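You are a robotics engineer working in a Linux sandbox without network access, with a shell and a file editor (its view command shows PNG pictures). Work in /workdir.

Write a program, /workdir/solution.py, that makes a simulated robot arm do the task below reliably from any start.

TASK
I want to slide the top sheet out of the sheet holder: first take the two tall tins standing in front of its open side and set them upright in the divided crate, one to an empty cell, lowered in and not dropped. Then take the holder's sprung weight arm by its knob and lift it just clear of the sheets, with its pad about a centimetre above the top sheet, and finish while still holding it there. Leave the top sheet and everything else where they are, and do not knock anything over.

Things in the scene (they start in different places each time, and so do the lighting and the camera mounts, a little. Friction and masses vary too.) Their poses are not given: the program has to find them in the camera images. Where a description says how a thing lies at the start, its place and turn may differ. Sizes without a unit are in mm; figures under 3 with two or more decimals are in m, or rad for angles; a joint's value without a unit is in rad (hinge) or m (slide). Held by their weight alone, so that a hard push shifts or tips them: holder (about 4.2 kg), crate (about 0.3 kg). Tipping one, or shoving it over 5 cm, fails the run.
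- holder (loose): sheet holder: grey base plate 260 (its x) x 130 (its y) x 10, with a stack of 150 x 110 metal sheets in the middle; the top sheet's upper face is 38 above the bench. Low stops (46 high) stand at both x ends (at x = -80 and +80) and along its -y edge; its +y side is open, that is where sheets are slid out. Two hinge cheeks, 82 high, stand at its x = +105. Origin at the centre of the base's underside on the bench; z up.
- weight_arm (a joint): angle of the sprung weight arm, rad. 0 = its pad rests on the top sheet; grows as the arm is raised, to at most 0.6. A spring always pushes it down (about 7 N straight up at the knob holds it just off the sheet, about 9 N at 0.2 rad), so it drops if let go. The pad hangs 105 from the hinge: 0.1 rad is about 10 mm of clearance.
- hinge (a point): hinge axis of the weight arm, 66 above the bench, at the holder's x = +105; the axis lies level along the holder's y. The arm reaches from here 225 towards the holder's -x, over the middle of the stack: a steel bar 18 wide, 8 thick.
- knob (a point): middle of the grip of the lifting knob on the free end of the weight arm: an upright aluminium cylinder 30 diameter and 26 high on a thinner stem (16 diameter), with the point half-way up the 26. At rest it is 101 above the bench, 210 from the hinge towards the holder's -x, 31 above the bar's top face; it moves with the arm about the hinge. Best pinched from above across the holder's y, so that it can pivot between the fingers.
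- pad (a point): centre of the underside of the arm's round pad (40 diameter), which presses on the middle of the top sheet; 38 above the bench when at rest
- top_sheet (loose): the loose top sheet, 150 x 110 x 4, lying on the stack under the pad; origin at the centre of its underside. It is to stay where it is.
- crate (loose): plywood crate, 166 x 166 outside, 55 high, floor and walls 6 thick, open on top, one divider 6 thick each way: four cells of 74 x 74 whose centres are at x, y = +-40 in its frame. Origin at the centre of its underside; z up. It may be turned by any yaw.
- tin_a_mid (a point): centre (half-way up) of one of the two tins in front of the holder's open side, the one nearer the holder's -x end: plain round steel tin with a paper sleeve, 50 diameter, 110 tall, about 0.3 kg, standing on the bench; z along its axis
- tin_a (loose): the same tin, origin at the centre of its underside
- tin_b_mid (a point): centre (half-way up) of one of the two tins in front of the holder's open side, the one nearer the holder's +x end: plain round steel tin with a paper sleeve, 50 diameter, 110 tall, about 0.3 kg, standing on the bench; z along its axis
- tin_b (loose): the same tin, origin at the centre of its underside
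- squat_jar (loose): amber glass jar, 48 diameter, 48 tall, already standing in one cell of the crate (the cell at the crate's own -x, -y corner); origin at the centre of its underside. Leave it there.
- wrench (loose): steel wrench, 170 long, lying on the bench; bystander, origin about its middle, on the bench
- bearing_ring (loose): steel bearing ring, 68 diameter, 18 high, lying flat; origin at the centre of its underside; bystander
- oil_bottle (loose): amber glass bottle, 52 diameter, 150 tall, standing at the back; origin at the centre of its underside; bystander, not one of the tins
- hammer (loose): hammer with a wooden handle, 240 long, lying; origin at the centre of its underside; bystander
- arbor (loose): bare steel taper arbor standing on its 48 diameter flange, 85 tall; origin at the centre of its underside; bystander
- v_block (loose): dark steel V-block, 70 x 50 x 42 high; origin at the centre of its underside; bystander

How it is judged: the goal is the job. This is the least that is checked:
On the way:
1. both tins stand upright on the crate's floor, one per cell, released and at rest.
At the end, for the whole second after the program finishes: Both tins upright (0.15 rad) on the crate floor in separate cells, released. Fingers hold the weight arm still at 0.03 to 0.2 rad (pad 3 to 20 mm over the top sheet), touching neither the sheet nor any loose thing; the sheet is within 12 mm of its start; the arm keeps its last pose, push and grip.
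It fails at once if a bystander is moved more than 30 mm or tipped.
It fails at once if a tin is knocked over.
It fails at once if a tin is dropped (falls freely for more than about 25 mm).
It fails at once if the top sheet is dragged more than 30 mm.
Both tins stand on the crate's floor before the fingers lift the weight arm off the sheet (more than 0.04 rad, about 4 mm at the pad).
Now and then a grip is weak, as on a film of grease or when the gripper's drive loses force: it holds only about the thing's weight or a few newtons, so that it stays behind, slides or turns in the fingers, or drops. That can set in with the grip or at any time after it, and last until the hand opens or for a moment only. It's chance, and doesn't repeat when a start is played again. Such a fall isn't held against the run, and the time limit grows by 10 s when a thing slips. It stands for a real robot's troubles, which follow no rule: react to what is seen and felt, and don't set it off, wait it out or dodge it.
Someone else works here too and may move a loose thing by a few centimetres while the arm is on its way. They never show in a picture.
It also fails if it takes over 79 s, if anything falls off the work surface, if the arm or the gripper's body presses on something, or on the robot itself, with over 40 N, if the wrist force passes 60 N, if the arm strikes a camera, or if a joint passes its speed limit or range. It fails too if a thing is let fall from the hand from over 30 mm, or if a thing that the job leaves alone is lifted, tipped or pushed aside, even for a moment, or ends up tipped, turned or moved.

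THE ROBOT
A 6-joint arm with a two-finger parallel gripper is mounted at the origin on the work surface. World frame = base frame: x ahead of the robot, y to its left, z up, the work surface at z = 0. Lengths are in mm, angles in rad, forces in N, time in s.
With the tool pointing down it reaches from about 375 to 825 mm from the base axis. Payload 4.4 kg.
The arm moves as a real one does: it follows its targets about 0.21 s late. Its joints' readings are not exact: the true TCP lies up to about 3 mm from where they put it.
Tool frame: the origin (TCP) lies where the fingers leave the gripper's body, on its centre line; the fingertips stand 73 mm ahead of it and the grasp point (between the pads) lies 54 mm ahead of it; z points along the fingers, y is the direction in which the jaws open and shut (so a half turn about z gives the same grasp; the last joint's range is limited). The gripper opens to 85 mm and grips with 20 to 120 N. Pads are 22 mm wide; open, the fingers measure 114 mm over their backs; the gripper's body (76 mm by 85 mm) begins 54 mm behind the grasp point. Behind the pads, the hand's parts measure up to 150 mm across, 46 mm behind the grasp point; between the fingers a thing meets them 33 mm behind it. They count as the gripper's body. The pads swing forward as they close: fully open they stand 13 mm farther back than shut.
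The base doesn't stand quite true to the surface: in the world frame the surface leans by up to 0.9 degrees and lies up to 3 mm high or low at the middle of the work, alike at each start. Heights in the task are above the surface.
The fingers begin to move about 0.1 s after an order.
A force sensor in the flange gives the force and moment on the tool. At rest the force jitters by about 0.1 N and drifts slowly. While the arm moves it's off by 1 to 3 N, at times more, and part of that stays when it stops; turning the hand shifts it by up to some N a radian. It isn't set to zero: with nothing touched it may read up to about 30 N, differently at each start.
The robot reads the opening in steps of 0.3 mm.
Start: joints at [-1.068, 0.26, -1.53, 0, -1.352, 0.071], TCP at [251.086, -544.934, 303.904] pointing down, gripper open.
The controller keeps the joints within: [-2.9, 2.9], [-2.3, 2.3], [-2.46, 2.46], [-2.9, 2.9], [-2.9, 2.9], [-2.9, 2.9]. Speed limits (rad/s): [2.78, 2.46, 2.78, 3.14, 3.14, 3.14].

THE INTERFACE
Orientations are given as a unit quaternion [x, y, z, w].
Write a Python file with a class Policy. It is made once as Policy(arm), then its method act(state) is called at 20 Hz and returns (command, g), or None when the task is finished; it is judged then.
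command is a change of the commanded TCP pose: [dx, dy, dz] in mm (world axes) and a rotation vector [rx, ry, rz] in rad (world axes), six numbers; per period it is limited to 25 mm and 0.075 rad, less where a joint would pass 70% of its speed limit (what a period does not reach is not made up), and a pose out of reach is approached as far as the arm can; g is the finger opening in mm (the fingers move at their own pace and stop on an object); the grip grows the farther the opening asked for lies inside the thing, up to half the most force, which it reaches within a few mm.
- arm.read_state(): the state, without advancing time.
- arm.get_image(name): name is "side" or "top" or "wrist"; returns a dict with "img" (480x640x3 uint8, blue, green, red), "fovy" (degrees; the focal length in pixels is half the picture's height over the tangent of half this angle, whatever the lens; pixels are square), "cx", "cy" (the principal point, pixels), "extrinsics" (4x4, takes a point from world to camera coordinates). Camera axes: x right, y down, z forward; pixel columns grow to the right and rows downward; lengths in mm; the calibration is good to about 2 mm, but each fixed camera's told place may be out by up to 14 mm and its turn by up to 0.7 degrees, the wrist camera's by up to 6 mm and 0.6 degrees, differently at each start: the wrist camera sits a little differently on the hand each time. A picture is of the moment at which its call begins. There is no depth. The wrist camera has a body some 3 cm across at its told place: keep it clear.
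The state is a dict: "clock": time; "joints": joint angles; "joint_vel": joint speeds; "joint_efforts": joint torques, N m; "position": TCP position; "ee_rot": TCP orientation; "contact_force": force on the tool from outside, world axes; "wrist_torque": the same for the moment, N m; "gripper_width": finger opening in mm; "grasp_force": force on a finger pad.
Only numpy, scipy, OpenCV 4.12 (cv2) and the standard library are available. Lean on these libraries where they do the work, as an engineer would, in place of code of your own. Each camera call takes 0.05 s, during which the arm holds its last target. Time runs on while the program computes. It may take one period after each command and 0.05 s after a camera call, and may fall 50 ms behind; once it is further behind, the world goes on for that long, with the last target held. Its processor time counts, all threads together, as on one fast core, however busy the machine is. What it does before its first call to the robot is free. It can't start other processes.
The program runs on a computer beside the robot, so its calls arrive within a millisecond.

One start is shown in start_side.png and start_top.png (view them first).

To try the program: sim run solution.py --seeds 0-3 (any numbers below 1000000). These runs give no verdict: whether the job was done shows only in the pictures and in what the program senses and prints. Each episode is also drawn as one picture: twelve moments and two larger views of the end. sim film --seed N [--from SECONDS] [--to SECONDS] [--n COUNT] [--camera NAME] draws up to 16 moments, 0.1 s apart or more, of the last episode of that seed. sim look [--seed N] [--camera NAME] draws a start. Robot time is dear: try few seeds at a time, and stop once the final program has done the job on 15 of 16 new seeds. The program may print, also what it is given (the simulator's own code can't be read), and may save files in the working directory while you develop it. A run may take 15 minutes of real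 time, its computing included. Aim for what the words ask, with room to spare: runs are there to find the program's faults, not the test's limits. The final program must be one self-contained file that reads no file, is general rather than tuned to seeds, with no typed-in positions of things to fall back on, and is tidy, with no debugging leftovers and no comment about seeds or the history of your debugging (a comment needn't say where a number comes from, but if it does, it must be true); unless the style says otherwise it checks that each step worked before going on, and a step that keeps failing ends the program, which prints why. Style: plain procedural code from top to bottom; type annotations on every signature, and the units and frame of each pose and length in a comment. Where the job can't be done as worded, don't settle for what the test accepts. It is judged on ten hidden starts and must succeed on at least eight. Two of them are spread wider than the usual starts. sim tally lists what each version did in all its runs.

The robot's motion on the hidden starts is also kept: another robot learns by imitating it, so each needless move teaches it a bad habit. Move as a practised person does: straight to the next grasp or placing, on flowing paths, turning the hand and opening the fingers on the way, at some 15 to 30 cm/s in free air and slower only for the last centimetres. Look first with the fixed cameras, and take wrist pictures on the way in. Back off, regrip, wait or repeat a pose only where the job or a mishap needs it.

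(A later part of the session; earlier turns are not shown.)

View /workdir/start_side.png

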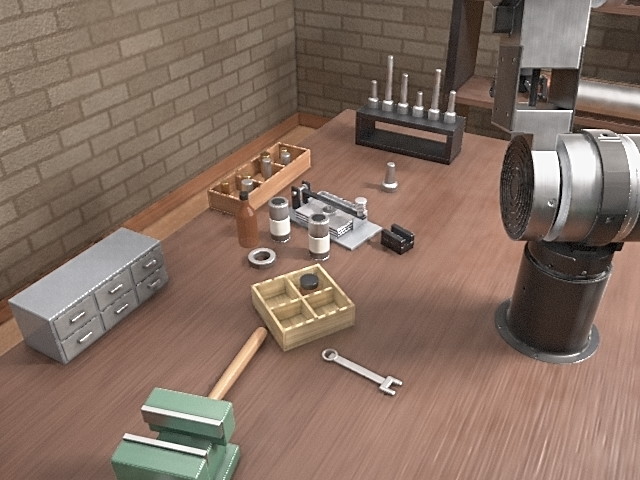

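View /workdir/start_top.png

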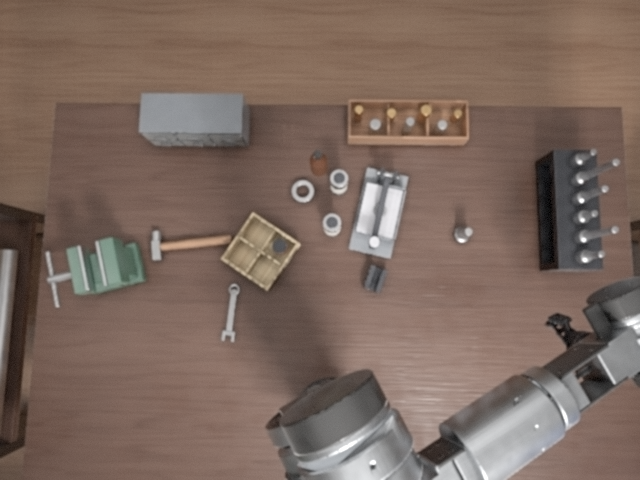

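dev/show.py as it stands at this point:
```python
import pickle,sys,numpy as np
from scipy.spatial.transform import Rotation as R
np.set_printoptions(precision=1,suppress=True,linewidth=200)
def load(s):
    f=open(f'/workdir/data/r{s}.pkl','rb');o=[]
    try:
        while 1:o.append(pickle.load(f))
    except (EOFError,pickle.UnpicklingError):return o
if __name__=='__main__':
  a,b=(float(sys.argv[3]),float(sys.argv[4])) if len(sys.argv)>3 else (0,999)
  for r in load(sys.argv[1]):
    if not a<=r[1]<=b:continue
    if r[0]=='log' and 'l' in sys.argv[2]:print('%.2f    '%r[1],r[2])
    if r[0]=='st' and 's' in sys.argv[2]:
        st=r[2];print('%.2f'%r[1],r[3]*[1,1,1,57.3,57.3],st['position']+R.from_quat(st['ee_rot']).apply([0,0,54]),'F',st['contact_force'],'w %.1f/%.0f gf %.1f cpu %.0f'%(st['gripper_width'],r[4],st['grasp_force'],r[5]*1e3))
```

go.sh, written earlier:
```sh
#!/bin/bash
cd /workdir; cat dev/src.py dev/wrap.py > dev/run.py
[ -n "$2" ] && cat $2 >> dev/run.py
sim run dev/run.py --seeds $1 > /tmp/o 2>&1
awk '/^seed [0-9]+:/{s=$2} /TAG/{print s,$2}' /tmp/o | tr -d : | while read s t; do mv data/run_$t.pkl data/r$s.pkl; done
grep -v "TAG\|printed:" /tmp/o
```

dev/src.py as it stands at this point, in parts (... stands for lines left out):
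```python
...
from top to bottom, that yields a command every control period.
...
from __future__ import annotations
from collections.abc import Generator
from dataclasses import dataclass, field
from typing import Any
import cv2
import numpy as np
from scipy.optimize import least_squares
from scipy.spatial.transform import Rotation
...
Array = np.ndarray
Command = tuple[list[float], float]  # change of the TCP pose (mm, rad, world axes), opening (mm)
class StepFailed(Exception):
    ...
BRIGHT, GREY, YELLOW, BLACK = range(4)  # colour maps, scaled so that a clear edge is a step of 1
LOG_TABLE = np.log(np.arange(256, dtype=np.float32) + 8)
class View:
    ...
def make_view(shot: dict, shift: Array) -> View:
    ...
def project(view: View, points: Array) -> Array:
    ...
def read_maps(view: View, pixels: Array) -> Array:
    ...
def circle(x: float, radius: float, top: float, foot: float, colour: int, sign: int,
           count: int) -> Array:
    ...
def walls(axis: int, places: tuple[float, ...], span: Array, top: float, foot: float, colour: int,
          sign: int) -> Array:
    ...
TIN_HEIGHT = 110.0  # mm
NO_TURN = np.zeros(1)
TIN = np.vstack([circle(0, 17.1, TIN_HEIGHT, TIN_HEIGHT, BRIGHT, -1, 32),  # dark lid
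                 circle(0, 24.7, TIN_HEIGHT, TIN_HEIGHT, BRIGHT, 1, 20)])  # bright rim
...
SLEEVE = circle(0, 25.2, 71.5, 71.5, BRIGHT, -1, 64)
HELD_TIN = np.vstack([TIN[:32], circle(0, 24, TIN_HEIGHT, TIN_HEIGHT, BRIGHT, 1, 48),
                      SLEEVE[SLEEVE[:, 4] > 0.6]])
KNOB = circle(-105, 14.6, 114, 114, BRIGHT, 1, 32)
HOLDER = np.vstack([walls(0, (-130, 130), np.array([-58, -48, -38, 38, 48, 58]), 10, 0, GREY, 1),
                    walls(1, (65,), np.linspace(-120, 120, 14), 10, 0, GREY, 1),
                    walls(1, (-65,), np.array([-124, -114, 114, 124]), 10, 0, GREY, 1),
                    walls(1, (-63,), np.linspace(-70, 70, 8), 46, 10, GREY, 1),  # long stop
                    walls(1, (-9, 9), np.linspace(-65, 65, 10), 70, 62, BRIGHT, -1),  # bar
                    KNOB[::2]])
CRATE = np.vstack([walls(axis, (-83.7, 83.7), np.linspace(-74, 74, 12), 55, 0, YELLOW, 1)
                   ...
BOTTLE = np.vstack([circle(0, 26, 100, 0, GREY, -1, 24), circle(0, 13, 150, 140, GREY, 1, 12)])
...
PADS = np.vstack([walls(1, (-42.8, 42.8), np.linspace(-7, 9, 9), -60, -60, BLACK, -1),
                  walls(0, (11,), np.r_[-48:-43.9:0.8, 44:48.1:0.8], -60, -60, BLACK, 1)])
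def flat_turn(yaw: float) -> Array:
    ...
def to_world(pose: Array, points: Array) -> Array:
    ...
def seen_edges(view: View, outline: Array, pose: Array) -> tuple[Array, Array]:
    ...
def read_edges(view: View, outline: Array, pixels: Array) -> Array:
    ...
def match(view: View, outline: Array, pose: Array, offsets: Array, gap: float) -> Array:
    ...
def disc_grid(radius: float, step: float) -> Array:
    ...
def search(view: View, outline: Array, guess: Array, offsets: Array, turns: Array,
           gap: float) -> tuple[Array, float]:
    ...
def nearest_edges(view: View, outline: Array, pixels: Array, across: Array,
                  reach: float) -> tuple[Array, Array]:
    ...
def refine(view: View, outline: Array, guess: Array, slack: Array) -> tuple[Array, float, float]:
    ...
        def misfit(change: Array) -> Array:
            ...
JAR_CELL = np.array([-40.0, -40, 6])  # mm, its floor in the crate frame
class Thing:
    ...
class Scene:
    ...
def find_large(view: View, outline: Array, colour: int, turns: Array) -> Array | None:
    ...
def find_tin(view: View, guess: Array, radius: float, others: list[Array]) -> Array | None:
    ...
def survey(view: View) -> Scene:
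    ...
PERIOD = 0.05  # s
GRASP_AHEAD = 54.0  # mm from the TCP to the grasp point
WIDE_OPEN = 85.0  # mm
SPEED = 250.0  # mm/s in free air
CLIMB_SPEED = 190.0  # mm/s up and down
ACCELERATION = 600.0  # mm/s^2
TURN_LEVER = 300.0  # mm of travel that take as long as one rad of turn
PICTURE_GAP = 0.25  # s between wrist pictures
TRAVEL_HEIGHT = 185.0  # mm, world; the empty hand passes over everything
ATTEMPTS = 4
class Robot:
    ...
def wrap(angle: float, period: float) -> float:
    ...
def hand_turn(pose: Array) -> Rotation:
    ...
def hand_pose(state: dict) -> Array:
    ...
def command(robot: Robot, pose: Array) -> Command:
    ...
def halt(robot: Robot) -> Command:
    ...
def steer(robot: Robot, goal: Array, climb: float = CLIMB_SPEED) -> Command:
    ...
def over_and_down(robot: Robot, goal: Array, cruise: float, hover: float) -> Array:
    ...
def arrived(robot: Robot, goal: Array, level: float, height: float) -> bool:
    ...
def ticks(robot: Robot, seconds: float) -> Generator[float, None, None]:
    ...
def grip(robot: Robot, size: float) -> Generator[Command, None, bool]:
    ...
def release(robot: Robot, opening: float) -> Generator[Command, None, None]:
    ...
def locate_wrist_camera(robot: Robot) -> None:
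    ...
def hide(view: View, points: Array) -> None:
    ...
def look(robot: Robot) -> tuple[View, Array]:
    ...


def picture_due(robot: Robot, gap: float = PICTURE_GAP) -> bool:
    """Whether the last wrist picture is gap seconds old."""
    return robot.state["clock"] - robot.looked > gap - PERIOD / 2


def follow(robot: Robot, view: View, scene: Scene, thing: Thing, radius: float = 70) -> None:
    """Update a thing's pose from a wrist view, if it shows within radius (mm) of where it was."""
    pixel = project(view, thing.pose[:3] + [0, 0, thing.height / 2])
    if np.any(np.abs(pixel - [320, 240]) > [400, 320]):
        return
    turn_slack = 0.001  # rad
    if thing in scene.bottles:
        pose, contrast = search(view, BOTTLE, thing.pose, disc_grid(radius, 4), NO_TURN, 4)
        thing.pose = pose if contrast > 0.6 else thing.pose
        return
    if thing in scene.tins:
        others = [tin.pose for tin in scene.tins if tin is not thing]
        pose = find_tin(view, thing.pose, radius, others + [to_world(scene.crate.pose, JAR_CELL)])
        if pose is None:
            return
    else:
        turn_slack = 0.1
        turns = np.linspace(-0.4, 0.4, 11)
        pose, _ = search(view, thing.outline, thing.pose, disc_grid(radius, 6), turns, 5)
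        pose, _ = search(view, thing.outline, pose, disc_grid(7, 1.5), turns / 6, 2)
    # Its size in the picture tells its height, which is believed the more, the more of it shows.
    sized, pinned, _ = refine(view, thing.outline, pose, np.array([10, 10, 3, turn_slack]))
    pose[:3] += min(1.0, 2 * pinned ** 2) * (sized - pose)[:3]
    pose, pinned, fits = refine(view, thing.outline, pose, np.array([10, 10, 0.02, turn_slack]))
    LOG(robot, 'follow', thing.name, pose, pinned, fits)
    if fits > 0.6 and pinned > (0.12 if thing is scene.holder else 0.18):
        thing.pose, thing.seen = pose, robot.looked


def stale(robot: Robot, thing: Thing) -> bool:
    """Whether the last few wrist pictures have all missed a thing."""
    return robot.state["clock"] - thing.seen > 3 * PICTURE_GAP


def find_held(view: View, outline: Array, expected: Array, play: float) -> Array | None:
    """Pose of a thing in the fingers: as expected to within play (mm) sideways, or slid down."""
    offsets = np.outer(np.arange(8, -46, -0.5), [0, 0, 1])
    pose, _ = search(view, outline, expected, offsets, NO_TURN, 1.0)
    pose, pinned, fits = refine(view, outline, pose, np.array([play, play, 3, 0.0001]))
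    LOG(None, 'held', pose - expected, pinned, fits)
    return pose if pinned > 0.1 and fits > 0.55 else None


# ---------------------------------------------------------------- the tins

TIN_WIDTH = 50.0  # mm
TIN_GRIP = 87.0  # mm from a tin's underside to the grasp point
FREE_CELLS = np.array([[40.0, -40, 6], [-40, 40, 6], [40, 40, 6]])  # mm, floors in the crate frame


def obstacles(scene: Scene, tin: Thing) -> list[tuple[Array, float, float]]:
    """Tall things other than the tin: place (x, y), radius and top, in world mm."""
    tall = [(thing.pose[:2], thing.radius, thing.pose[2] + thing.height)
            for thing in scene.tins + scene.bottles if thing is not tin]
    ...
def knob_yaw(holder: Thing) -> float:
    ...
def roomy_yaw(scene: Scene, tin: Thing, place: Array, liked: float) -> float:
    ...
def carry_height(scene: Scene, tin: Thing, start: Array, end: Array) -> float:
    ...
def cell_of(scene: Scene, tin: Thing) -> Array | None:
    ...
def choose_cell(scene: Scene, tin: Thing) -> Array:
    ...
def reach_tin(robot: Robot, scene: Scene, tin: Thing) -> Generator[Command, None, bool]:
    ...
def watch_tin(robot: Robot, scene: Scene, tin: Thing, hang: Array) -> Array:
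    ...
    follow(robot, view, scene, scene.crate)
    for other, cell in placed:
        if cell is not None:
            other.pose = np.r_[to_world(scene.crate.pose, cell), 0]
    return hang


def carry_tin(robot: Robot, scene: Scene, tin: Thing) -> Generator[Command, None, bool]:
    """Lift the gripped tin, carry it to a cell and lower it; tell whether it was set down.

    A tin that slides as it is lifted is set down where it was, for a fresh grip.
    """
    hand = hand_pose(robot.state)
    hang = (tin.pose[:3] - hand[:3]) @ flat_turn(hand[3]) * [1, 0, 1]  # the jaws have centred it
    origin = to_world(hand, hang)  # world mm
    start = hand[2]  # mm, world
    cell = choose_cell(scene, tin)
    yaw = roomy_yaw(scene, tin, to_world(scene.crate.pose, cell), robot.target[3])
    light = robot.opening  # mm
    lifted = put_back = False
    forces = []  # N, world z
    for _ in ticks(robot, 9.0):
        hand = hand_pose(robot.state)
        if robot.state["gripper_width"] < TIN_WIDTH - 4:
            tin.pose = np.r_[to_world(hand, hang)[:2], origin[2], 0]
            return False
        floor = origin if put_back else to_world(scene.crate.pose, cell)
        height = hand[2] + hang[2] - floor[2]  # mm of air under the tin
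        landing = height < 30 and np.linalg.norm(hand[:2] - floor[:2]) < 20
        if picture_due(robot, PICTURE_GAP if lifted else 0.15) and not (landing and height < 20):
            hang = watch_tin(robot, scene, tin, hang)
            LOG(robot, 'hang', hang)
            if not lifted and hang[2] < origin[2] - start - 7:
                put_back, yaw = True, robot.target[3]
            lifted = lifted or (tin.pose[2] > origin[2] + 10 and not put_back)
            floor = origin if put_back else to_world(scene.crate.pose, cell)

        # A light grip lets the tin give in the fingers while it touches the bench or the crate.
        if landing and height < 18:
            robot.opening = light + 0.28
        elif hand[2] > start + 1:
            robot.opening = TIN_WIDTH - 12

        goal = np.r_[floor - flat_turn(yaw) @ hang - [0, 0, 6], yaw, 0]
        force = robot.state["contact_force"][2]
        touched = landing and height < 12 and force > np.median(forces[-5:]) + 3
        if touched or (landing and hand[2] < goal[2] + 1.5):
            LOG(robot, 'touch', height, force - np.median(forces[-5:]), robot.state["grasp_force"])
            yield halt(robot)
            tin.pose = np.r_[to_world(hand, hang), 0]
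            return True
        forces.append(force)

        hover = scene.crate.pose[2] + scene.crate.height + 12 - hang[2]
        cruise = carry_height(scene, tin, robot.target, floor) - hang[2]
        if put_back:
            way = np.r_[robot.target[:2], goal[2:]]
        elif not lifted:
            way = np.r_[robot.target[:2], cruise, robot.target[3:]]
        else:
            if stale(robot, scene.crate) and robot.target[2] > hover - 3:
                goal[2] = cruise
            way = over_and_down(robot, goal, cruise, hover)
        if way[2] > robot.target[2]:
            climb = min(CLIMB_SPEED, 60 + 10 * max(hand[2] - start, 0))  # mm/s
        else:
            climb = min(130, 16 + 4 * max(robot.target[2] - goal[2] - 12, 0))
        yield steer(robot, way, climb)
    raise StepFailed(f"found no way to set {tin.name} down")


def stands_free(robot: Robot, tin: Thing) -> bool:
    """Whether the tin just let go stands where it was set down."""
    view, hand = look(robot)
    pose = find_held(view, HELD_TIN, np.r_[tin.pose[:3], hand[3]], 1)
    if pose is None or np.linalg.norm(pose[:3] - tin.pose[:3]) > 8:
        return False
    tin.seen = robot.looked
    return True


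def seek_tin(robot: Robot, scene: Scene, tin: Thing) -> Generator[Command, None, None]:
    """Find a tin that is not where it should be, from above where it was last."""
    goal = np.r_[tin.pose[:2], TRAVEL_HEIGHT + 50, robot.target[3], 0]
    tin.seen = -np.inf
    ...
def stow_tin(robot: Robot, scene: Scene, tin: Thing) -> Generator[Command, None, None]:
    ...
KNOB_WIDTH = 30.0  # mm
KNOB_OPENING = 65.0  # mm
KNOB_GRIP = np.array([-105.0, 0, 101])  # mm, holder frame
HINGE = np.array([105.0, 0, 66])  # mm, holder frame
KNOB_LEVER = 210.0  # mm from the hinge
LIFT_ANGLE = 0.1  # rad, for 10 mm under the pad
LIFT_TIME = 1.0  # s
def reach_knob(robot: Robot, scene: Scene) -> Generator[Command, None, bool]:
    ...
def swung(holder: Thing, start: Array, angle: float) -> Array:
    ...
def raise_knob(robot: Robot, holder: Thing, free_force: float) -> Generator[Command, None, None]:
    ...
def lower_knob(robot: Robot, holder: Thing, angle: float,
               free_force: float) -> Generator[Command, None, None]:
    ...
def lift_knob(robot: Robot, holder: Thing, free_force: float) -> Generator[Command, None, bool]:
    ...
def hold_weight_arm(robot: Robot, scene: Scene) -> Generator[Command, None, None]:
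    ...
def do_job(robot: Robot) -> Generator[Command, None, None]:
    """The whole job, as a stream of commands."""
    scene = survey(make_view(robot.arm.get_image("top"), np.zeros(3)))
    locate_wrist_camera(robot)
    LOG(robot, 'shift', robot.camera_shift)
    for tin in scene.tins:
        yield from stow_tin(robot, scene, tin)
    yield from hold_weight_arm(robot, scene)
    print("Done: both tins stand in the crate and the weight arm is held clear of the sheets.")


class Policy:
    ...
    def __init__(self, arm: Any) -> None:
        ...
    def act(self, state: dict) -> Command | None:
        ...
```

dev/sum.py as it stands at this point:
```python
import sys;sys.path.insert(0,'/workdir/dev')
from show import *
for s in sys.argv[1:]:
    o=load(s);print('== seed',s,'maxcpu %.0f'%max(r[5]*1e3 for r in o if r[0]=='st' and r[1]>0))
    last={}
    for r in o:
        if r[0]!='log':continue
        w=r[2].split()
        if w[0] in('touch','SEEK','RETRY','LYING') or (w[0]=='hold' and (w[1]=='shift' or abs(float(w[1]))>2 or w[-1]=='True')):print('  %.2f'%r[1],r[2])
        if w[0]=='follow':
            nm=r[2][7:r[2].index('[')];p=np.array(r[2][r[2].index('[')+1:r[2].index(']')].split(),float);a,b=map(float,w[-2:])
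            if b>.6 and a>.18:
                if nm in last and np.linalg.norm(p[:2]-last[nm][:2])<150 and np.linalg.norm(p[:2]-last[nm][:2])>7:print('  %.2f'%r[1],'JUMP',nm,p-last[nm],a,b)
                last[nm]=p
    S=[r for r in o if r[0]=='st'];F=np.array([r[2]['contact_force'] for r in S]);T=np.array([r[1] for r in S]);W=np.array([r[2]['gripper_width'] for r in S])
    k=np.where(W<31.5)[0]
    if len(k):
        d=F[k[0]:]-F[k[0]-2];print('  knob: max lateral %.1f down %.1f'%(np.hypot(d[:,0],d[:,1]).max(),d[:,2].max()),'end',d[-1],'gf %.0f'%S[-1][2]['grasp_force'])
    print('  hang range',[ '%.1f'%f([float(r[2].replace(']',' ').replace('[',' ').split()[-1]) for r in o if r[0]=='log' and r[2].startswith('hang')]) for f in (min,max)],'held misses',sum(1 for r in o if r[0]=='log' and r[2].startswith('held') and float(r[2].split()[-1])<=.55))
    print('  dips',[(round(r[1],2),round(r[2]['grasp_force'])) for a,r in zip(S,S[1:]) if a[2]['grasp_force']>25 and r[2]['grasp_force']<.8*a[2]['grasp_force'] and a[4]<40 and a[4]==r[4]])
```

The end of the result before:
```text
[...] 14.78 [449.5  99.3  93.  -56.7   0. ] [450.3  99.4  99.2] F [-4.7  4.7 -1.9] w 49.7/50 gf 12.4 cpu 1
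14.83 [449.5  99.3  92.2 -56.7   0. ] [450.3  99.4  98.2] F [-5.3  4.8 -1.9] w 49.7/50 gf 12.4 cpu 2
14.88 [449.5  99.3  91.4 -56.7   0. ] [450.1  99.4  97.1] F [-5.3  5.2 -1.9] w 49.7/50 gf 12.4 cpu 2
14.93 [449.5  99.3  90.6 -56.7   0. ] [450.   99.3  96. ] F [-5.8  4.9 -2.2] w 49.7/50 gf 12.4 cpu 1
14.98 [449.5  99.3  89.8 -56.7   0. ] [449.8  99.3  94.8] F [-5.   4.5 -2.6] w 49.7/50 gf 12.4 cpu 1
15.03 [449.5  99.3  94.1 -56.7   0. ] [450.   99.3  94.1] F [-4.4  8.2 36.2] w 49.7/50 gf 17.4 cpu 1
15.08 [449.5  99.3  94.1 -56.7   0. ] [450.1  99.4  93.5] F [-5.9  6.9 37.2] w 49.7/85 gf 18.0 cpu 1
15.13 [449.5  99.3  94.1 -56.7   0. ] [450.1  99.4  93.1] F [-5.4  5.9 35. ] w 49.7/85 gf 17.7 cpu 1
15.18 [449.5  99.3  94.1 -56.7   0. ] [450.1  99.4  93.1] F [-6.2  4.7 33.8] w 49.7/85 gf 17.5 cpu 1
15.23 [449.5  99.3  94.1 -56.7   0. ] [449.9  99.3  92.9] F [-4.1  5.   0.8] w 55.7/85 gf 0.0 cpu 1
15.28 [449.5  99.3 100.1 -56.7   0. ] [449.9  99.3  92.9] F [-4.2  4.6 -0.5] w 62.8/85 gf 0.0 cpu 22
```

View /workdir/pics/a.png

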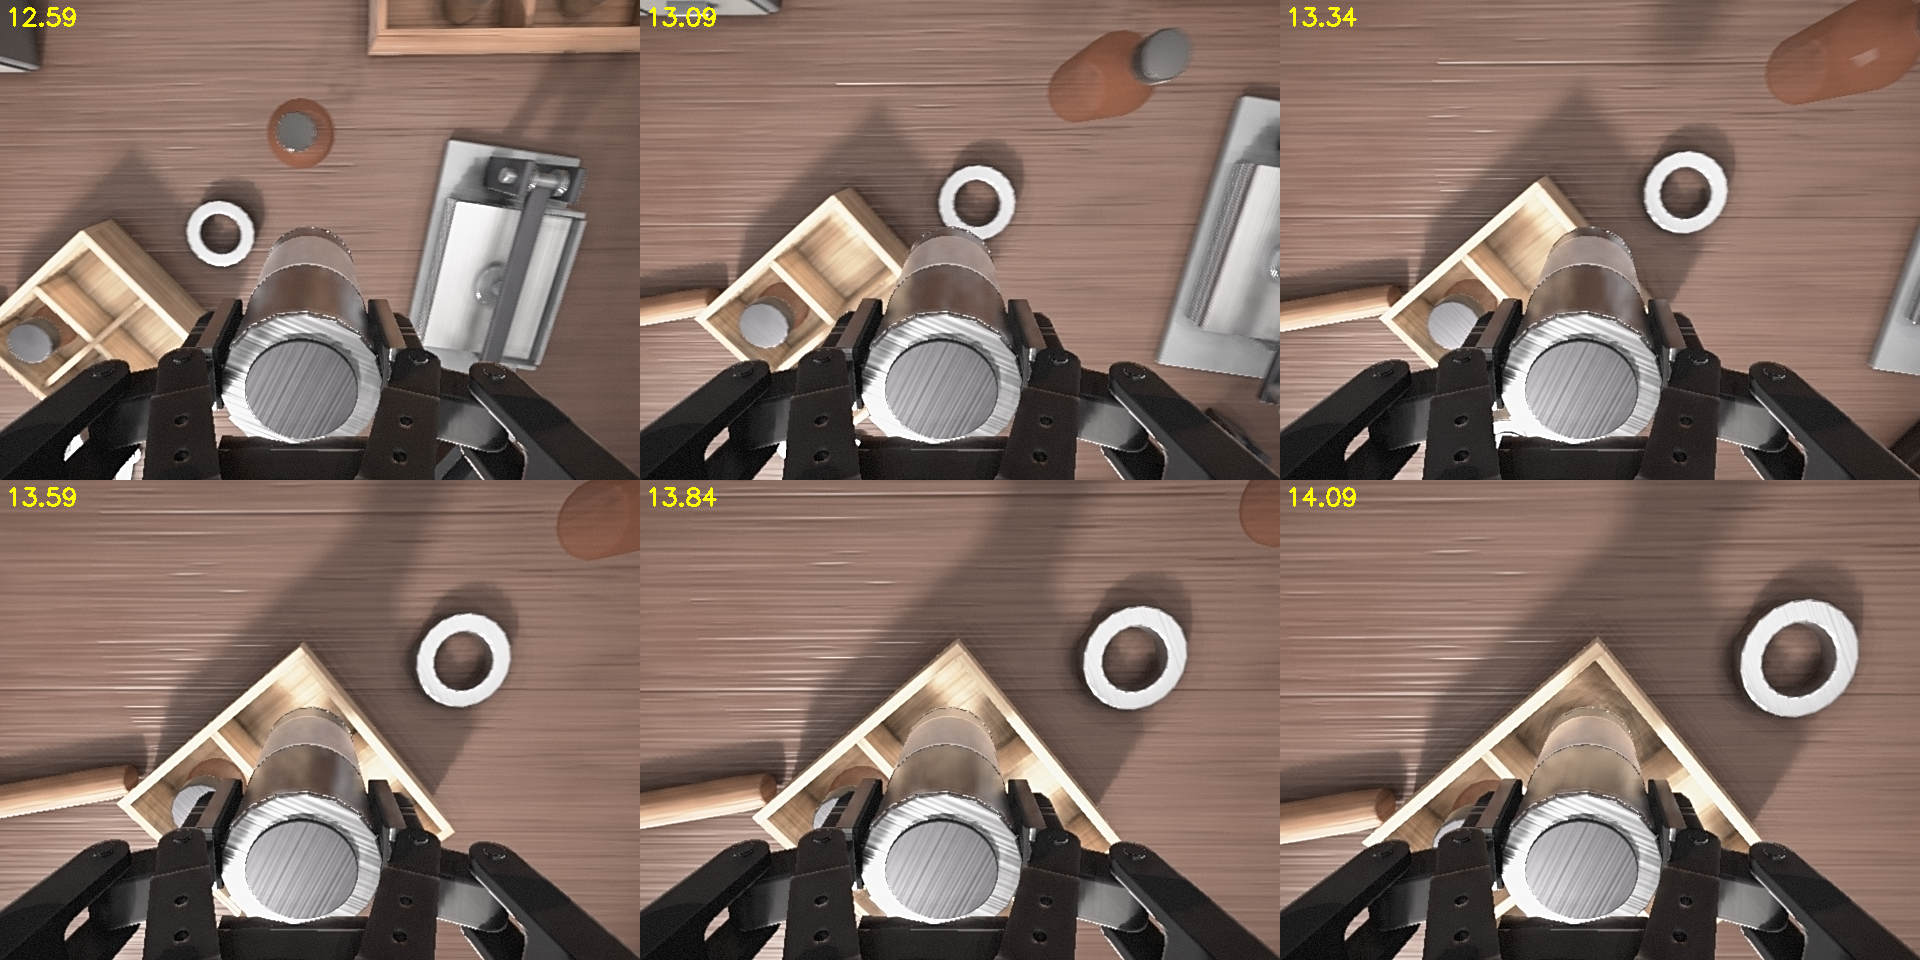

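```bash
cd /workdir; python3 - <<'E'
s=open('dev/src.py').read()
def rep(a,b):
    global s
    assert s.count(a)==1,(s.count(a),a)
    s=s.replace(a,b)
a=s.index("def follow(");b=s.index("def stale(")
s=s[:a]+'''def follow(robot: Robot, view: View, scene: Scene, thing: Thing, radius: float = 70) -> None:
    """Update a thing's pose from a wrist view, if it shows within radius (mm) of where it was."""
    pixel = project(view, thing.pose[:3] + [0, 0, thing.height / 2])
    if np.any(np.abs(pixel - [320, 240]) > [400, 320]):
        return
    if thing in scene.bottles:
        pose, contrast = search(view, BOTTLE, thing.pose, disc_grid(radius, 4), NO_TURN, 4)
        found = contrast > 0.6
    elif thing in scene.tins:
        others = [tin.pose for tin in scene.tins if tin is not thing]
        pose = find_tin(view, thing.pose, radius, others + [to_world(scene.crate.pose, JAR_CELL)])
        if pose is None:
            return
        pose, pinned, fits = refine(view, TIN, pose, np.array([10, 10, 0.02, 0.001]))
        if pinned > 0.55:  # enough of the lid shows to tell its height by its size
            pose, pinned, fits = refine(view, TIN, pose, np.array([10, 10, 1.5, 0.001]))
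        LOG(robot, 'follow', thing.name, pose, pinned, fits)
        found = fits > 0.6 and pinned > 0.25
    else:
        turns = np.linspace(-0.4, 0.4, 11)
        pose, _ = search(view, thing.outline, thing.pose, disc_grid(radius, 6), turns, 5)
        pose, _ = search(view, thing.outline, pose, disc_grid(7, 1.5), turns / 6, 2)
        pose, pinned, fits = refine(view, thing.outline, pose, np.array([10, 10, 0.02, 0.1]))
        pose[2] = thing.pose[2]
        LOG(robot, 'follow', thing.name, pose, pinned, fits)
        found = fits > 0.6 and pinned > (0.18 if thing is scene.crate else 0.12)
    if found:
        thing.pose, thing.seen = pose, robot.looked


'''+s[b:]
rep("pinned > 0.1 and fits > 0.55","pinned > 0.03 and fits > 0.55")
a=s.index("def carry_tin(");b=s.index("def stands_free(")
s=s[:a]+'''def lift_tin(robot: Robot, scene: Scene, tin: Thing, hang: Array,
             light: float) -> Generator[Command, None, bool]:
    """Start the gripped tin upwards; tell whether it comes, or else put it down again.

    The hang is as in watch_tin; light is the opening (mm) that grips it lightly.
    """
    start = hand_pose(robot.state)[2]  # mm, world
    goal = robot.target + [0, 0, scene.crate.height + CARRY_GAP, 0, 0]
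    for _ in ticks(robot, 2.0):
        risen = hand_pose(robot.state)[2] - start  # mm
        if risen > 1:
            robot.opening = TIN_WIDTH - 12
        if risen > 3 and picture_due(robot, 0.1):
            slid = hang[2] - watch_tin(robot, scene, tin, hang)[2]  # mm
            if slid > 7 or robot.state["gripper_width"] < TIN_WIDTH - 4:
                break
            if risen > 12:
                return True
        yield steer(robot, goal, min(CLIMB_SPEED, 60 + 10 * max(risen, 0)))
    return False


'''+s[a:]
s=s[:s.index("def lift_tin(")]+'''def carry_tin(robot: Robot, scene: Scene, tin: Thing) -> Generator[Command, None, bool]:
    """Lift the gripped tin, carry it to a cell and lower it; tell whether it was set down.

    A tin that slides as it is lifted is set down where it was, for a fresh grip.
    """
    start = hand_pose(robot.state)
    hang = (tin.pose[:3] - start[:3]) @ flat_turn(start[3]) * [1, 0, 1]  # the jaws have centred it
    origin = to_world(start, hang)  # world mm
    cell = choose_cell(scene, tin)
    yaw = roomy_yaw(scene, tin, to_world(scene.crate.pose, cell), robot.target[3])
    lightest = robot.opening + 0.33  # mm
    lifted = put_back = False
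    forces = []  # N, world z
    for _ in ticks(robot, 9.0):
        hand = hand_pose(robot.state)
        if robot.state["gripper_width"] < TIN_WIDTH - 4:
            tin.pose = np.r_[to_world(hand, hang)[:2] if lifted else origin[:2], origin[2], 0]
            return False
        floor = origin if put_back else to_world(scene.crate.pose, cell)  # world mm
        over = np.linalg.norm(hand[:2] - floor[:2]) < 20
        if picture_due(robot, PICTURE_GAP if lifted else 0.15) and not (
                over and lifted and hand[2] + hang[2] < floor[2] + 20):
            hang = watch_tin(robot, scene, tin, hang)
            LOG(robot, 'hang', hang)
            if not lifted and hang[2] < origin[2] - start[2] - 7:
                put_back, yaw = True, robot.target[3]
            lifted = lifted or (tin.pose[2] > origin[2] + 10 and not put_back)
            floor = origin if put_back else to_world(scene.crate.pose, cell)

        # Heights of the grasp point, and the way there.
        goal = np.r_[floor - flat_turn(yaw) @ hang - [0, 0, OVERTRAVEL], yaw, 0]
        hover = scene.crate.pose[2] + scene.crate.height + 12 - hang[2]
        cruise = carry_height(scene, tin, robot.target, floor) - hang[2]
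        landing = put_back or (over and lifted and robot.target[2] < hover - 3)
        if put_back:
            way = np.r_[robot.target[:2], goal[2:]]
        elif not lifted:
            way = np.r_[robot.target[:2], cruise, robot.target[3:]]
        elif stale(robot, scene.crate) and not landing:
            way = over_and_down(robot, np.r_[goal[:2], cruise, goal[3:]], cruise, hover)
        else:
            way = over_and_down(robot, goal, cruise, hover)

        # The arm is stiff: a light grip lets the tin give in the fingers when it meets something.
        if landing:
            robot.opening = lightest
        elif hand[2] > start[2] + 1:
            robot.opening = TIN_WIDTH - 12

        forces.append(robot.state["contact_force"][2])
        push = forces[-1] - np.median(forces[-6:])  # N
        air = hand[2] + hang[2] - floor[2]  # mm under the tin
        if landing and air < 12 and (push > 3 or air < 2 - OVERTRAVEL):
            LOG(robot, 'touch', air, push, robot.state["grasp_force"])
            yield halt(robot)
            tin.pose = np.r_[to_world(hand, hang), 0]
            if not put_back:
                scene.crate.pose[2] += np.clip(air, -4, 4)
            return True
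        if landing and push > 10:  # it has met a wall: go back up and look again
            LOG(robot, 'RETRY bump', air, push)
            yield halt(robot)
            for _ in ticks(robot, 0.6):
                yield steer(robot, np.r_[robot.target[:2], cruise, robot.target[3:]])
        elif way[2] > robot.target[2]:
            yield steer(robot, way, min(CLIMB_SPEED, 60 + 10 * max(hand[2] - start[2], 0)))
        else:
            yield steer(robot, way, min(130, 16 + 4 * max(robot.target[2] - goal[2] - 13, 0)))
    raise StepFailed(f"found no way to set {tin.name} down")


'''+s[s.index("def stands_free("):]
rep("FREE_CELLS = ","OVERTRAVEL = 7.0  # mm that a tin is lowered past the expected floor, feeling for it\nFREE_CELLS = ")
rep('''        if known:
            if (yield''','''        if known:
            if tin is scene.tins[0]:  # its lid has told how high the bench lies
                scene.crate.pose[2] = scene.holder.pose[2] = tin.pose[2]
            if (yield''')
rep("    LOG(robot, 'shift', robot.camera_shift)\n","    LOG(robot, 'shift', robot.camera_shift)\n    for t in [scene.holder, scene.crate] + scene.tins: LOG(robot, 'top', t.name, t.pose)\n")
open('dev/src.py','w').write(s)
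s=open('dev/sum.py').read()
s=s.replace("        if w[0]=='follow':","        if w[0]=='top':top[r[2][4:r[2].index('[')]]=np.array(r[2][r[2].index('[')+1:r[2].index(']')].split(),float)\n        if w[0]=='follow':").replace("last={}","last={};top={};first={}").replace("                last[nm]=p","                last[nm]=p;first.setdefault(nm,p)")
s=s.replace("    S=[r","    print('  wrist-top',{k.strip():(first[k]-top[k])[:2].round().tolist() for k in first if k in top})\n    S=[r").replace("if b>.6 and a>.18","if b>.6 and a>{'c':.18,'h':.12,'t':.25}[nm[0]]")
open('dev/sum.py','w').write(s)
E
dev/go.sh 18,23-29 | grep -v "drawn"; python3 dev/sum.py 18 23 24 25 26 27 28 29
```

```text
seed 18: ran (21.31 s, 0.11 s of it while the program computed)
  peaks (forces smoothed over 0.04 s; joint_speed as a share of its limit): {'wrist_N': 18.65, 'joint_speed': 0.31}
    Done: both tins stand in the crate and the weight arm is held clear of the sheets.
seed 23: ran (19.9 s, 0.15 s of it while the program computed)
  peaks (forces smoothed over 0.04 s; joint_speed as a share of its limit): {'wrist_N': 16.65, 'joint_speed': 0.21}
    Done: both tins stand in the crate and the weight arm is held clear of the sheets.
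seed 24: ran (20.42 s, 0.12 s of it while the program computed)
  peaks (forces smoothed over 0.04 s; joint_speed as a share of its limit): {'wrist_N': 15.7, 'joint_speed': 0.25}
    Done: both tins stand in the crate and the weight arm is held clear of the sheets.
seed 25: ran (21.39 s, 0.14 s of it while the program computed)
  peaks (forces smoothed over 0.04 s; joint_speed as a share of its limit): {'wrist_N': 16.73, 'joint_speed': 0.2}
    Done: both tins stand in the crate and the weight arm is held clear of the sheets.
seed 26: ran (20.32 s, 0.12 s of it while the program computed)
  peaks (forces smoothed over 0.04 s; joint_speed as a share of its limit): {'wrist_N': 14.78, 'joint_speed': 0.2}
    Done: both tins stand in the crate and the weight arm is held clear of the sheets.
seed 27: ran (19.42 s, 0.12 s of it while the program computed)
  peaks (forces smoothed over 0.04 s; joint_speed as a share of its limit): {'wrist_N': 15.98, 'joint_speed': 0.2}
    Done: both tins stand in the crate and the weight arm is held clear of the sheets.
seed 28: ran (24.2 s, 0.1 s of it while the program computed)
  peaks (forces smoothed over 0.04 s; joint_speed as a share of its limit): {'wrist_N': 30.71, 'joint_speed': 0.31}
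    Done: both tins stand in the crate and the weight arm is held clear of the sheets.
seed 29: ran (21.53 s, 0.13 s of it while the program computed)
  peaks (forces smoothed over 0.04 s; joint_speed as a share of its limit): {'wrist_N': 16.74, 'joint_speed': 0.25}
    Done: both tins stand in the crate and the weight arm is held clear of the sheets.
8 run
== seed 18 maxcpu 59
  7.46 touch 0.11 20.92 8.56
  14.86 touch -0.32 21.84 8.73
  19.96 hold shift [-0.07 -0.32 -0.    0.01]
  wrist-top {'holder': [0.0, -8.0], 'tin a': [0.0, -8.0], 'crate': [-2.0, -4.0], 'tin b': [-1.0, -5.0]}
  knob: max lateral 10.5 down 7.2 end [-9.5  3.  -9.2] gf 32
  hang range ['-88.9', '-87.7'] held misses 0
  dips []
== seed 23 maxcpu 52
  7.55 touch -0.86 20.73 8.23
  13.90 touch -0.16 19.68 8.14
  18.55 hold shift [ 0.36 -0.54  0.    0.01]
  wrist-top {'holder': [1.0, 7.0], 'tin a': [-1.0, 6.0], 'crate': [-5.0, 9.0], 'tin b': [-3.0, 9.0]}
  knob: max lateral 8.6 down 6.1 end [ -6.3   2.6 -10.7] gf 32
  hang range ['-89.5', '-89.3'] held misses 0
  dips []
== seed 24 maxcpu 53
  7.08 touch 1.61 19.03 8.73
  14.38 touch -3.58 17.28 8.41
  18.82 hold -2.07 9.81 [ 5.62 -1.89 22.02  0.    0.  ] 0.02 False
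  19.07 hold -2.06 9.38 [ 5.75 -1.9  22.4   0.    0.  ] 0.00 False
  19.07 hold shift [-0.06 -0.73  0.    0.  ]
  wrist-top {'holder': [12.0, -18.0], 'tin a': [11.0, -16.0], 'crate': [16.0, -14.0], 'tin b': [10.0, -17.0]}
  knob: max lateral 11.4 down 6.2 end [-6.6  1.4 -9.1] gf 32
  hang range ['-89.5', '-89.3'] held misses 0
  dips []
== seed 25 maxcpu 58
  7.89 touch -1.73 19.23 7.83
  14.74 touch -0.84 18.54 8.11
  20.04 hold -1.12 9.90 [ 4.11 -0.37 20.75 -0.    0.  ] 0.00 True
  20.04 hold shift [-0.67 -0.8   0.    0.01]
  wrist-top {'holder': [12.0, 1.0], 'tin a': [14.0, 4.0], 'crate': [16.0, 5.0], 'tin b': [13.0, 6.0]}
  knob: max lateral 10.5 down 7.5 end [-7.7 -4.5 -9.7] gf 31
  hang range ['-89.4', '-89.3'] held misses 1
  dips []
== seed 26 maxcpu 64
  7.37 touch -1.06 17.25 8.00
  13.92 touch -0.65 17.57 7.95
  18.97 hold shift [ 0.22 -0.18 -0.    0.01]
  wrist-top {'tin a': [19.0, -3.0], 'holder': [21.0, -7.0], 'crate': [22.0, -4.0], 'tin b': [18.0, -8.0]}
  knob: max lateral 8.2 down 7.8 end [ -0.2  -4.8 -10.4] gf 33
  hang range ['-88.8', '-87.7'] held misses 0
  dips []
== seed 27 maxcpu 67
  7.32 touch 0.47 19.87 8.19
  13.42 touch -1.44 18.49 8.00
  18.07 hold shift [ 0.3  -0.29  0.    0.01]
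  wrist-top {'holder': [-7.0, 5.0], 'tin a': [-8.0, 5.0], 'crate': [-9.0, 9.0], 'tin b': [-10.0, 7.0]}
  knob: max lateral 13.4 down 7.5 end [  1.3  -3.4 -12.3] gf 32
  hang range ['-89.4', '-88.9'] held misses 0
  dips []
== seed 28 maxcpu 62
  8.50 touch 2.00 24.03 9.57
  17.80 touch -0.59 19.10 12.09
  22.85 hold shift [ 0.09 -0.86 -0.   -0.01]
  wrist-top {'holder': [6.0, -18.0], 'tin a': [5.0, -18.0], 'tin b': [3.0, -17.0], 'crate': [10.0, -14.0]}
  knob: max lateral 10.9 down 7.3 end [-7.   8.1 -8.2] gf 33
  hang range ['-89.9', '-86.7'] held misses 0
  dips []
== seed 29 maxcpu 71
  7.78 touch -1.32 19.21 9.26
  10.08 JUMP holder  [ 0.1 -7.2 -2.2  0. ] 0.14 0.87
  14.93 touch 0.22 16.26 8.19
  20.18 hold shift [ 0.28 -0.15  0.    0.  ]
  wrist-top {'holder': [2.0, 1.0], 'tin a': [3.0, 3.0], 'crate': [2.0, 8.0], 'tin b': [5.0, 3.0]}
  knob: max lateral 8.1 down 6.9 end [-6.4  2.  -9.2] gf 32
  hang range ['-88.5', '-87.1'] held misses 0
  dips []
```

```bash
cd /workdir; python3 dev/show.py 28 s 0 30 | awk 'NR%4==0' | cut -c1-115 | sed -n 12,90p
```

```bash
cd /workdir; ls -t pics/film_*_28.png | head -1 | xargs -I{} cp {} pics/a.png
```

View /workdir/pics/a.png

```text
2.80 [ 632.  -129.8  166.6  -26.5   -0. ] [ 612.1 -143.1  203.2] F [-5.5  4.2 13.2] w 84.9/85 gf 0.0 cpu 1
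3.05 [ 633.  -128.5  136.9  -26.7   -0. ] [ 628.8 -129.4  173.8] F [-7.5  4.9 12.1] w 84.9/85 gf 0.0 cpu 2
3.30 [ 632.5 -128.4  129.5  -20.2   -0. ] [ 633.2 -128.1  143.5] F [-5.8  4.3 11.8] w 84.9/85 gf 0.0 cpu 2
3.55 [ 632.5 -128.2  120.   -15.8   -0. ] [ 631.9 -127.9  131.1] F [-7.1  4.6 11.2] w 84.9/85 gf 0.0 cpu 1
3.80 [ 632.4 -127.9   91.2  -15.    -0. ] [ 634.6 -128.3  123.3] F [-6.2  4.  12.9] w 84.9/85 gf 0.0 cpu 1
4.05 [ 632.4 -127.6   84.4  -15.     0. ] [ 630.5 -127.7   91.3] F [-7.   4.5 11.2] w 84.9/85 gf 0.0 cpu 1
4.30 [ 632.4 -127.6   84.1  -15.     0. ] [ 631.6 -127.9   84.1] F [-7.   4.  12.3] w 79.4/49 gf 0.0 cpu 1
4.50 [ 632.4 -127.6   84.1  -15.     0. ] [ 632.4 -128.    84.1] F [-7.6  4.7 12.3] w 51.1/49 gf 0.0 cpu 2
4.80 [ 632.4 -127.6  102.4  -15.     0. ] [ 632.8 -128.    84.9] F [-7.   4.7  9. ] w 49.7/49 gf 13.0 cpu 1
5.10 [ 631.6 -126.3  139.5  -15.     0. ] [ 628.3 -127.3  102.2] F [-7.4  4.6  8.3] w 48.9/38 gf 62.6 cpu 2
5.35 [615.2 -99.4 163.2 -15.   -0. ] [ 631.4 -124.9  137.2] F [-6.7  4.   9.9] w 48.9/38 gf 62.7 cpu 2
5.60 [584.1 -48.2 167.1 -15.   -0. ] [622.7 -99.5 167.1] F [-6.7  4.   9.5] w 48.9/38 gf 62.8 cpu 2
5.85 [551.7   5.1 167.1 -15.   -0. ] [589.  -50.2 173.8] F [-7.6  4.8  9.6] w 48.9/38 gf 62.8 cpu 2
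6.10 [519.3  58.5 167.1 -15.   -0. ] [557.    3.2 174.8] F [-8.3  5.5  8.8] w 48.9/38 gf 62.8 cpu 1
6.35 [486.9 111.8 167.1 -15.   -0. ] [524.4  56.7 174.6] F [-7.6  6.   8.8] w 48.9/38 gf 62.8 cpu 1
6.60 [455.1 165.5 167.1 -15.   -0. ] [491.8 110.3 174.6] F [-7.5  5.3  9. ] w 48.9/38 gf 62.8 cpu 2
6.85 [427.2 213.2 165.6 -15.    0. ] [459.8 164.  174.6] F [-5.5  4.1  8.7] w 48.9/38 gf 62.8 cpu 2
7.10 [412.1 237.9 152.1 -15.    0. ] [432.7 211.2 172.3] F [-7.9  4.8  9.7] w 48.9/38 gf 62.8 cpu 1
7.35 [408.4 242.9 140.  -15.    0. ] [416.5 237.  162.1] F [-7.4  5.8  9.8] w 48.9/50 gf 62.8 cpu 1
7.60 [408.2 242.7 109.2 -15.    0. ] [410.5 242.5 141.4] F [-7.6  4.6 10. ] w 49.7/50 gf 7.3 cpu 1
7.85 [407.9 242.7  97.3 -15.    0. ] [407.7 241.1 111.2] F [-7.1  4.7  9.5] w 49.7/50 gf 7.3 cpu 2
8.05 [407.9 242.7  93.9 -15.    0. ] [407.5 241.6  99.6] F [-7.7  4.1  9.6] w 49.7/50 gf 7.3 cpu 2
8.25 [407.9 242.7  90.7 -15.    0. ] [408.7 242.8  96.8] F [-7.1  4.8 10. ] w 49.7/50 gf 7.3 cpu 2
8.45 [407.9 242.7  87.5 -15.    0. ] [408.5 242.7  93.1] F [-6.1  4.   9.8] w 49.7/50 gf 7.3 cpu 1
8.65 [407.9 242.7  92.1 -15.    0. ] [408.7 242.9  90.7] F [-6.   7.3 31.7] w 50.0/85 gf 9.6 cpu 2
8.90 [407.9 242.7 108.6 -15.    0. ] [408.6 242.8  90.5] F [-6.3  4.6 11.9] w 83.3/85 gf 0.0 cpu 2
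9.10 [407.9 242.7 143.8 -15.    0. ] [402.8 238.6  97.8] F [-6.3  4.6 10.6] w 84.9/85 gf 0.0 cpu 1
9.30 [415.5 229.8 170.4 -17.9   0. ] [405.4 240.4 131.7] F [-5.8  4.8 11.9] w 84.9/85 gf 0.0 cpu 1
9.50 [435.3 196.2 182.4 -25.3   0. ] [411.9 235.5 164.1] F [-7.   4.7 11. ] w 84.9/85 gf 0.0 cpu 1
9.70 [460.8 153.2 184.9 -34.9   0. ] [430.1 206.3 179.6] F [-6.5  6.  10. ] w 84.9/85 gf 0.0 cpu 1
9.90 [486.2 110.1 185.  -42.8   0. ] [454.6 166.2 188. ] F [-7.6  5.1 12.7] w 84.9/85 gf 0.0 cpu 1
10.10 [511.6  67.1 185.  -47.7   0. ] [479.7 123.3 189.4] F [-6.8  4.7 12.3] w 84.9/85 gf 0.0 cpu 2
10.30 [537.1  24.  185.  -49.8   0. ] [504.6  80.2 188.9] F [-6.6  3.9 10.6] w 84.9/85 gf 0.0 cpu 1
10.50 [562.5 -19.  185.  -50.2   0. ] [529.9  37.2 189.1] F [-6.8  4.1 11.7] w 84.9/85 gf 0.0 cpu 1
10.75 [594.3 -72.7 185.  -50.2   0. ] [560.8 -15.  189. ] F [-6.6  4.5 11.1] w 84.9/85 gf 0.0 cpu 1
11.00 [ 626.  -126.5  185.   -50.2    0. ] [592.3 -68.1 189.7] F [-6.8  3.4 12.4] w 84.9/85 gf 0.0 cpu 1
11.25 [ 657.7 -180.2  185.   -50.2    0. ] [ 624.  -121.8  189.8] F [-6.7  4.9 10.7] w 84.9/85 gf 0.0 cpu 1
11.50 [ 683.9 -226.1  183.5  -50.2    0. ] [ 655.7 -175.5  190.2] F [-6.8  4.8 12. ] w 84.9/85 gf 0.0 cpu 1
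11.75 [ 697.2 -248.5  154.   -50.2    0. ] [ 682.5 -221.7  186.6] F [-6.2  3.7 12.1] w 84.9/85 gf 0.0 cpu 1
12.00 [ 700.3 -252.7  113.4  -50.2    0. ] [ 694.4 -245.7  160.1] F [-6.6  3.6 12.4] w 84.9/85 gf 0.0 cpu 1
12.25 [ 700.6 -252.5   88.6  -50.2    0. ] [ 702.7 -252.7  121.5] F [-7.6  3.8 12.1] w 84.9/85 gf 0.0 cpu 1
12.50 [ 700.5 -252.    83.9  -50.2    0. ] [ 700.5 -252.4   92.5] F [-6.7  3.8 12. ] w 84.9/85 gf 0.0 cpu 1
12.70 [ 700.5 -252.    83.9  -50.2    0. ] [ 700.9 -252.6   86.9] F [-6.9  4.1 11.9] w 79.4/49 gf 0.0 cpu 1
12.90 [ 700.5 -252.    86.6  -50.2    0. ] [ 701.3 -252.7   86.6] F [-6.9  3.6 11.7] w 51.1/49 gf 0.1 cpu 1
13.20 [ 700.5 -252.   104.6  -50.2    0. ] [ 701.3 -252.7   86.7] F [-8.2  3.6 24.8] w 49.7/49 gf 15.0 cpu 1
13.50 [ 700.5 -252.   130.4  -50.2    0. ] [ 696.  -251.1   98.3] F [-7.1  3.7  7.4] w 48.9/38 gf 63.0 cpu 2
13.75 [ 700.5 -252.   177.5  -50.2    0. ] [ 700.1 -252.3  130.7] F [-7.1  3.9  7.7] w 48.9/38 gf 63.1 cpu 2
14.00 [ 700.5 -252.   224.9  -50.2    0. ] [ 701.2 -252.7  176.5] F [-7.   3.8  9. ] w 48.9/38 gf 63.1 cpu 1
14.25 [ 690.2 -230.3  258.   -50.2    0. ] [ 701.  -252.6  223.2] F [-5.8  5.4  8. ] w 48.9/38 gf 63.1 cpu 2
14.50 [ 665.3 -177.9  267.5  -50.2    0. ] [ 694.5 -235.3  259.3] F [-6.2  0.9  8.5] w 48.9/38 gf 63.1 cpu 2
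14.75 [ 638.6 -121.5  267.9  -50.2    0. ] [ 667.8 -184.   273.3] F [-6.2  2.1  7.9] w 48.9/38 gf 63.1 cpu 1
15.00 [611.8 -65.2 258.9 -50.2   0. ] [ 641.6 -127.9  276.2] F [-7.4  2.8  7.6] w 48.9/38 gf 63.1 cpu 1
15.25 [586.3 -11.3 230.4 -50.2   0. ] [616.4 -71.9 267.9] F [-7.4  4.1  9. ] w 48.9/38 gf 63.1 cpu 2
15.50 [560.3  43.5 209.1 -50.2   0. ] [590.1 -17.6 240.7] F [-6.8  4.3  8.6] w 48.9/38 gf 63.1 cpu 1
15.75 [534.   99.  191.8 -50.2   0. ] [564.2  37.4 218.3] F [-7.   3.9  9. ] w 48.9/38 gf 63.1 cpu 1
16.00 [511.8 145.9 176.6 -50.2   0. ] [538.3  93.  200.5] F [-6.8  3.5  6.4] w 48.9/38 gf 63.1 cpu 2
16.25 [500.7 169.3 172.3 -50.2   0. ] [515.5 140.3 185.3] F [-6.1  4.8  8.5] w 48.9/38 gf 63.1 cpu 2
16.50 [498.4 173.7 149.  -50.2   0. ] [503.8 166.2 175.7] F [-5.7  4.5  7.9] w 48.9/38 gf 63.1 cpu 2
16.75 [498.  173.8 117.9 -50.2   0. ] [501.1 173.  155.5] F [-6.   3.6  9.3] w 49.7/50 gf 11.1 cpu 2
17.00 [497.8 174.3 103.5 -50.2   0. ] [496.7 172.3 118.6] F [-6.3  4.1  8.8] w 49.7/50 gf 10.2 cpu 1
17.20 [497.8 174.3  99.7 -50.2   0. ] [497.1 173.4 105.8] F [-6.8  3.4  8.3] w 49.7/50 gf 10.2 cpu 1
17.40 [497.8 174.3  96.5 -50.2   0. ] [498.6 174.3 102.9] F [-6.9  3.5  8.4] w 49.7/50 gf 10.2 cpu 1
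17.60 [497.8 174.3  93.3 -50.2   0. ] [498.4 174.2  98.9] F [-6.9  3.7  8.6] w 49.7/50 gf 10.2 cpu 1
17.80 [497.8 174.3  94.7 -50.2   0. ] [497.9 174.   94.7] F [-8.1  6.1 27.6] w 50.0/50 gf 12.1 cpu 1
18.00 [497.8 174.3  94.7 -50.2   0. ] [498.  174.   93.9] F [-6.   4.2 13.4] w 55.7/85 gf 0.0 cpu 1
18.25 [497.8 174.3 118.7 -50.2   0. ] [498.  174.1  93.9] F [-6.2  4.4 11.6] w 84.9/85 gf 0.0 cpu 1
18.45 [497.7 172.8 153.9 -50.    0. ] [491.3 171.  105. ] F [-7.   3.9  9.1] w 84.9/85 gf 0.0 cpu 1
18.65 [497.1 151.8 175.6 -49.8   0. ] [496.8 173.5 144.3] F [-5.2  4.5 11.5] w 84.9/85 gf 0.0 cpu 1
18.85 [496.  107.8 183.8 -49.8   0. ] [498.1 159.8 171.7] F [-7.1  5.2 11.5] w 84.9/85 gf 0.0 cpu 1
19.05 [494.6  57.8 185.  -49.8   0. ] [502.5 121.7 186.7] F [-6.2  4.4 11.7] w 84.9/85 gf 0.0 cpu 1
19.30 [492.9  -4.5 185.  -49.8   0. ] [499.9  61.9 190.1] F [-6.7  4.7 11.5] w 84.9/85 gf 0.0 cpu 1
19.55 [491.3 -66.9 185.  -49.8   0. ] [498.2  -0.2 190.3] F [-6.9  3.3 10.8] w 84.9/65 gf 0.0 cpu 1
19.80 [ 489.6 -129.3  185.   -49.8    0. ] [494.  -62.9 190.2] F [-7.2  4.7 11.4] w 66.1/65 gf 0.0 cpu 1
20.05 [ 488.2 -178.4  185.   -49.8    0. ] [ 490.2 -124.6  189.6] F [-7.1  5.2 10.8] w 65.0/65 gf 0.0 cpu 1
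20.30 [ 488.7 -200.4  168.5  -50.3    0. ] [ 488.4 -174.1  188.5] F [-7.1  3.8 12. ] w 65.0/65 gf 0.0 cpu 2
20.55 [ 489.1 -203.7  126.2  -50.2    0. ] [ 489.3 -197.9  170.9] F [-5.8  3.7 11.7] w 65.0/65 gf 0.0 cpu 2
20.80 [ 489.2 -203.3  102.5  -50.2    0. ] [ 492.7 -204.   132.9] F [-7.5  3.  11.5] w 65.0/65 gf 0.0 cpu 1
21.05 [ 489.  -202.7   98.4  -50.4    0. ] [ 488.6 -202.7  105. ] F [-6.   3.5 12.5] w 65.0/65 gf 0.0 cpu 1
21.25 [ 489.  -202.7   98.4  -50.4    0. ] [ 489.8 -203.1  101.2] F [-6.9  4.3 11.5] w 59.2/29 gf 0.0 cpu 1
```

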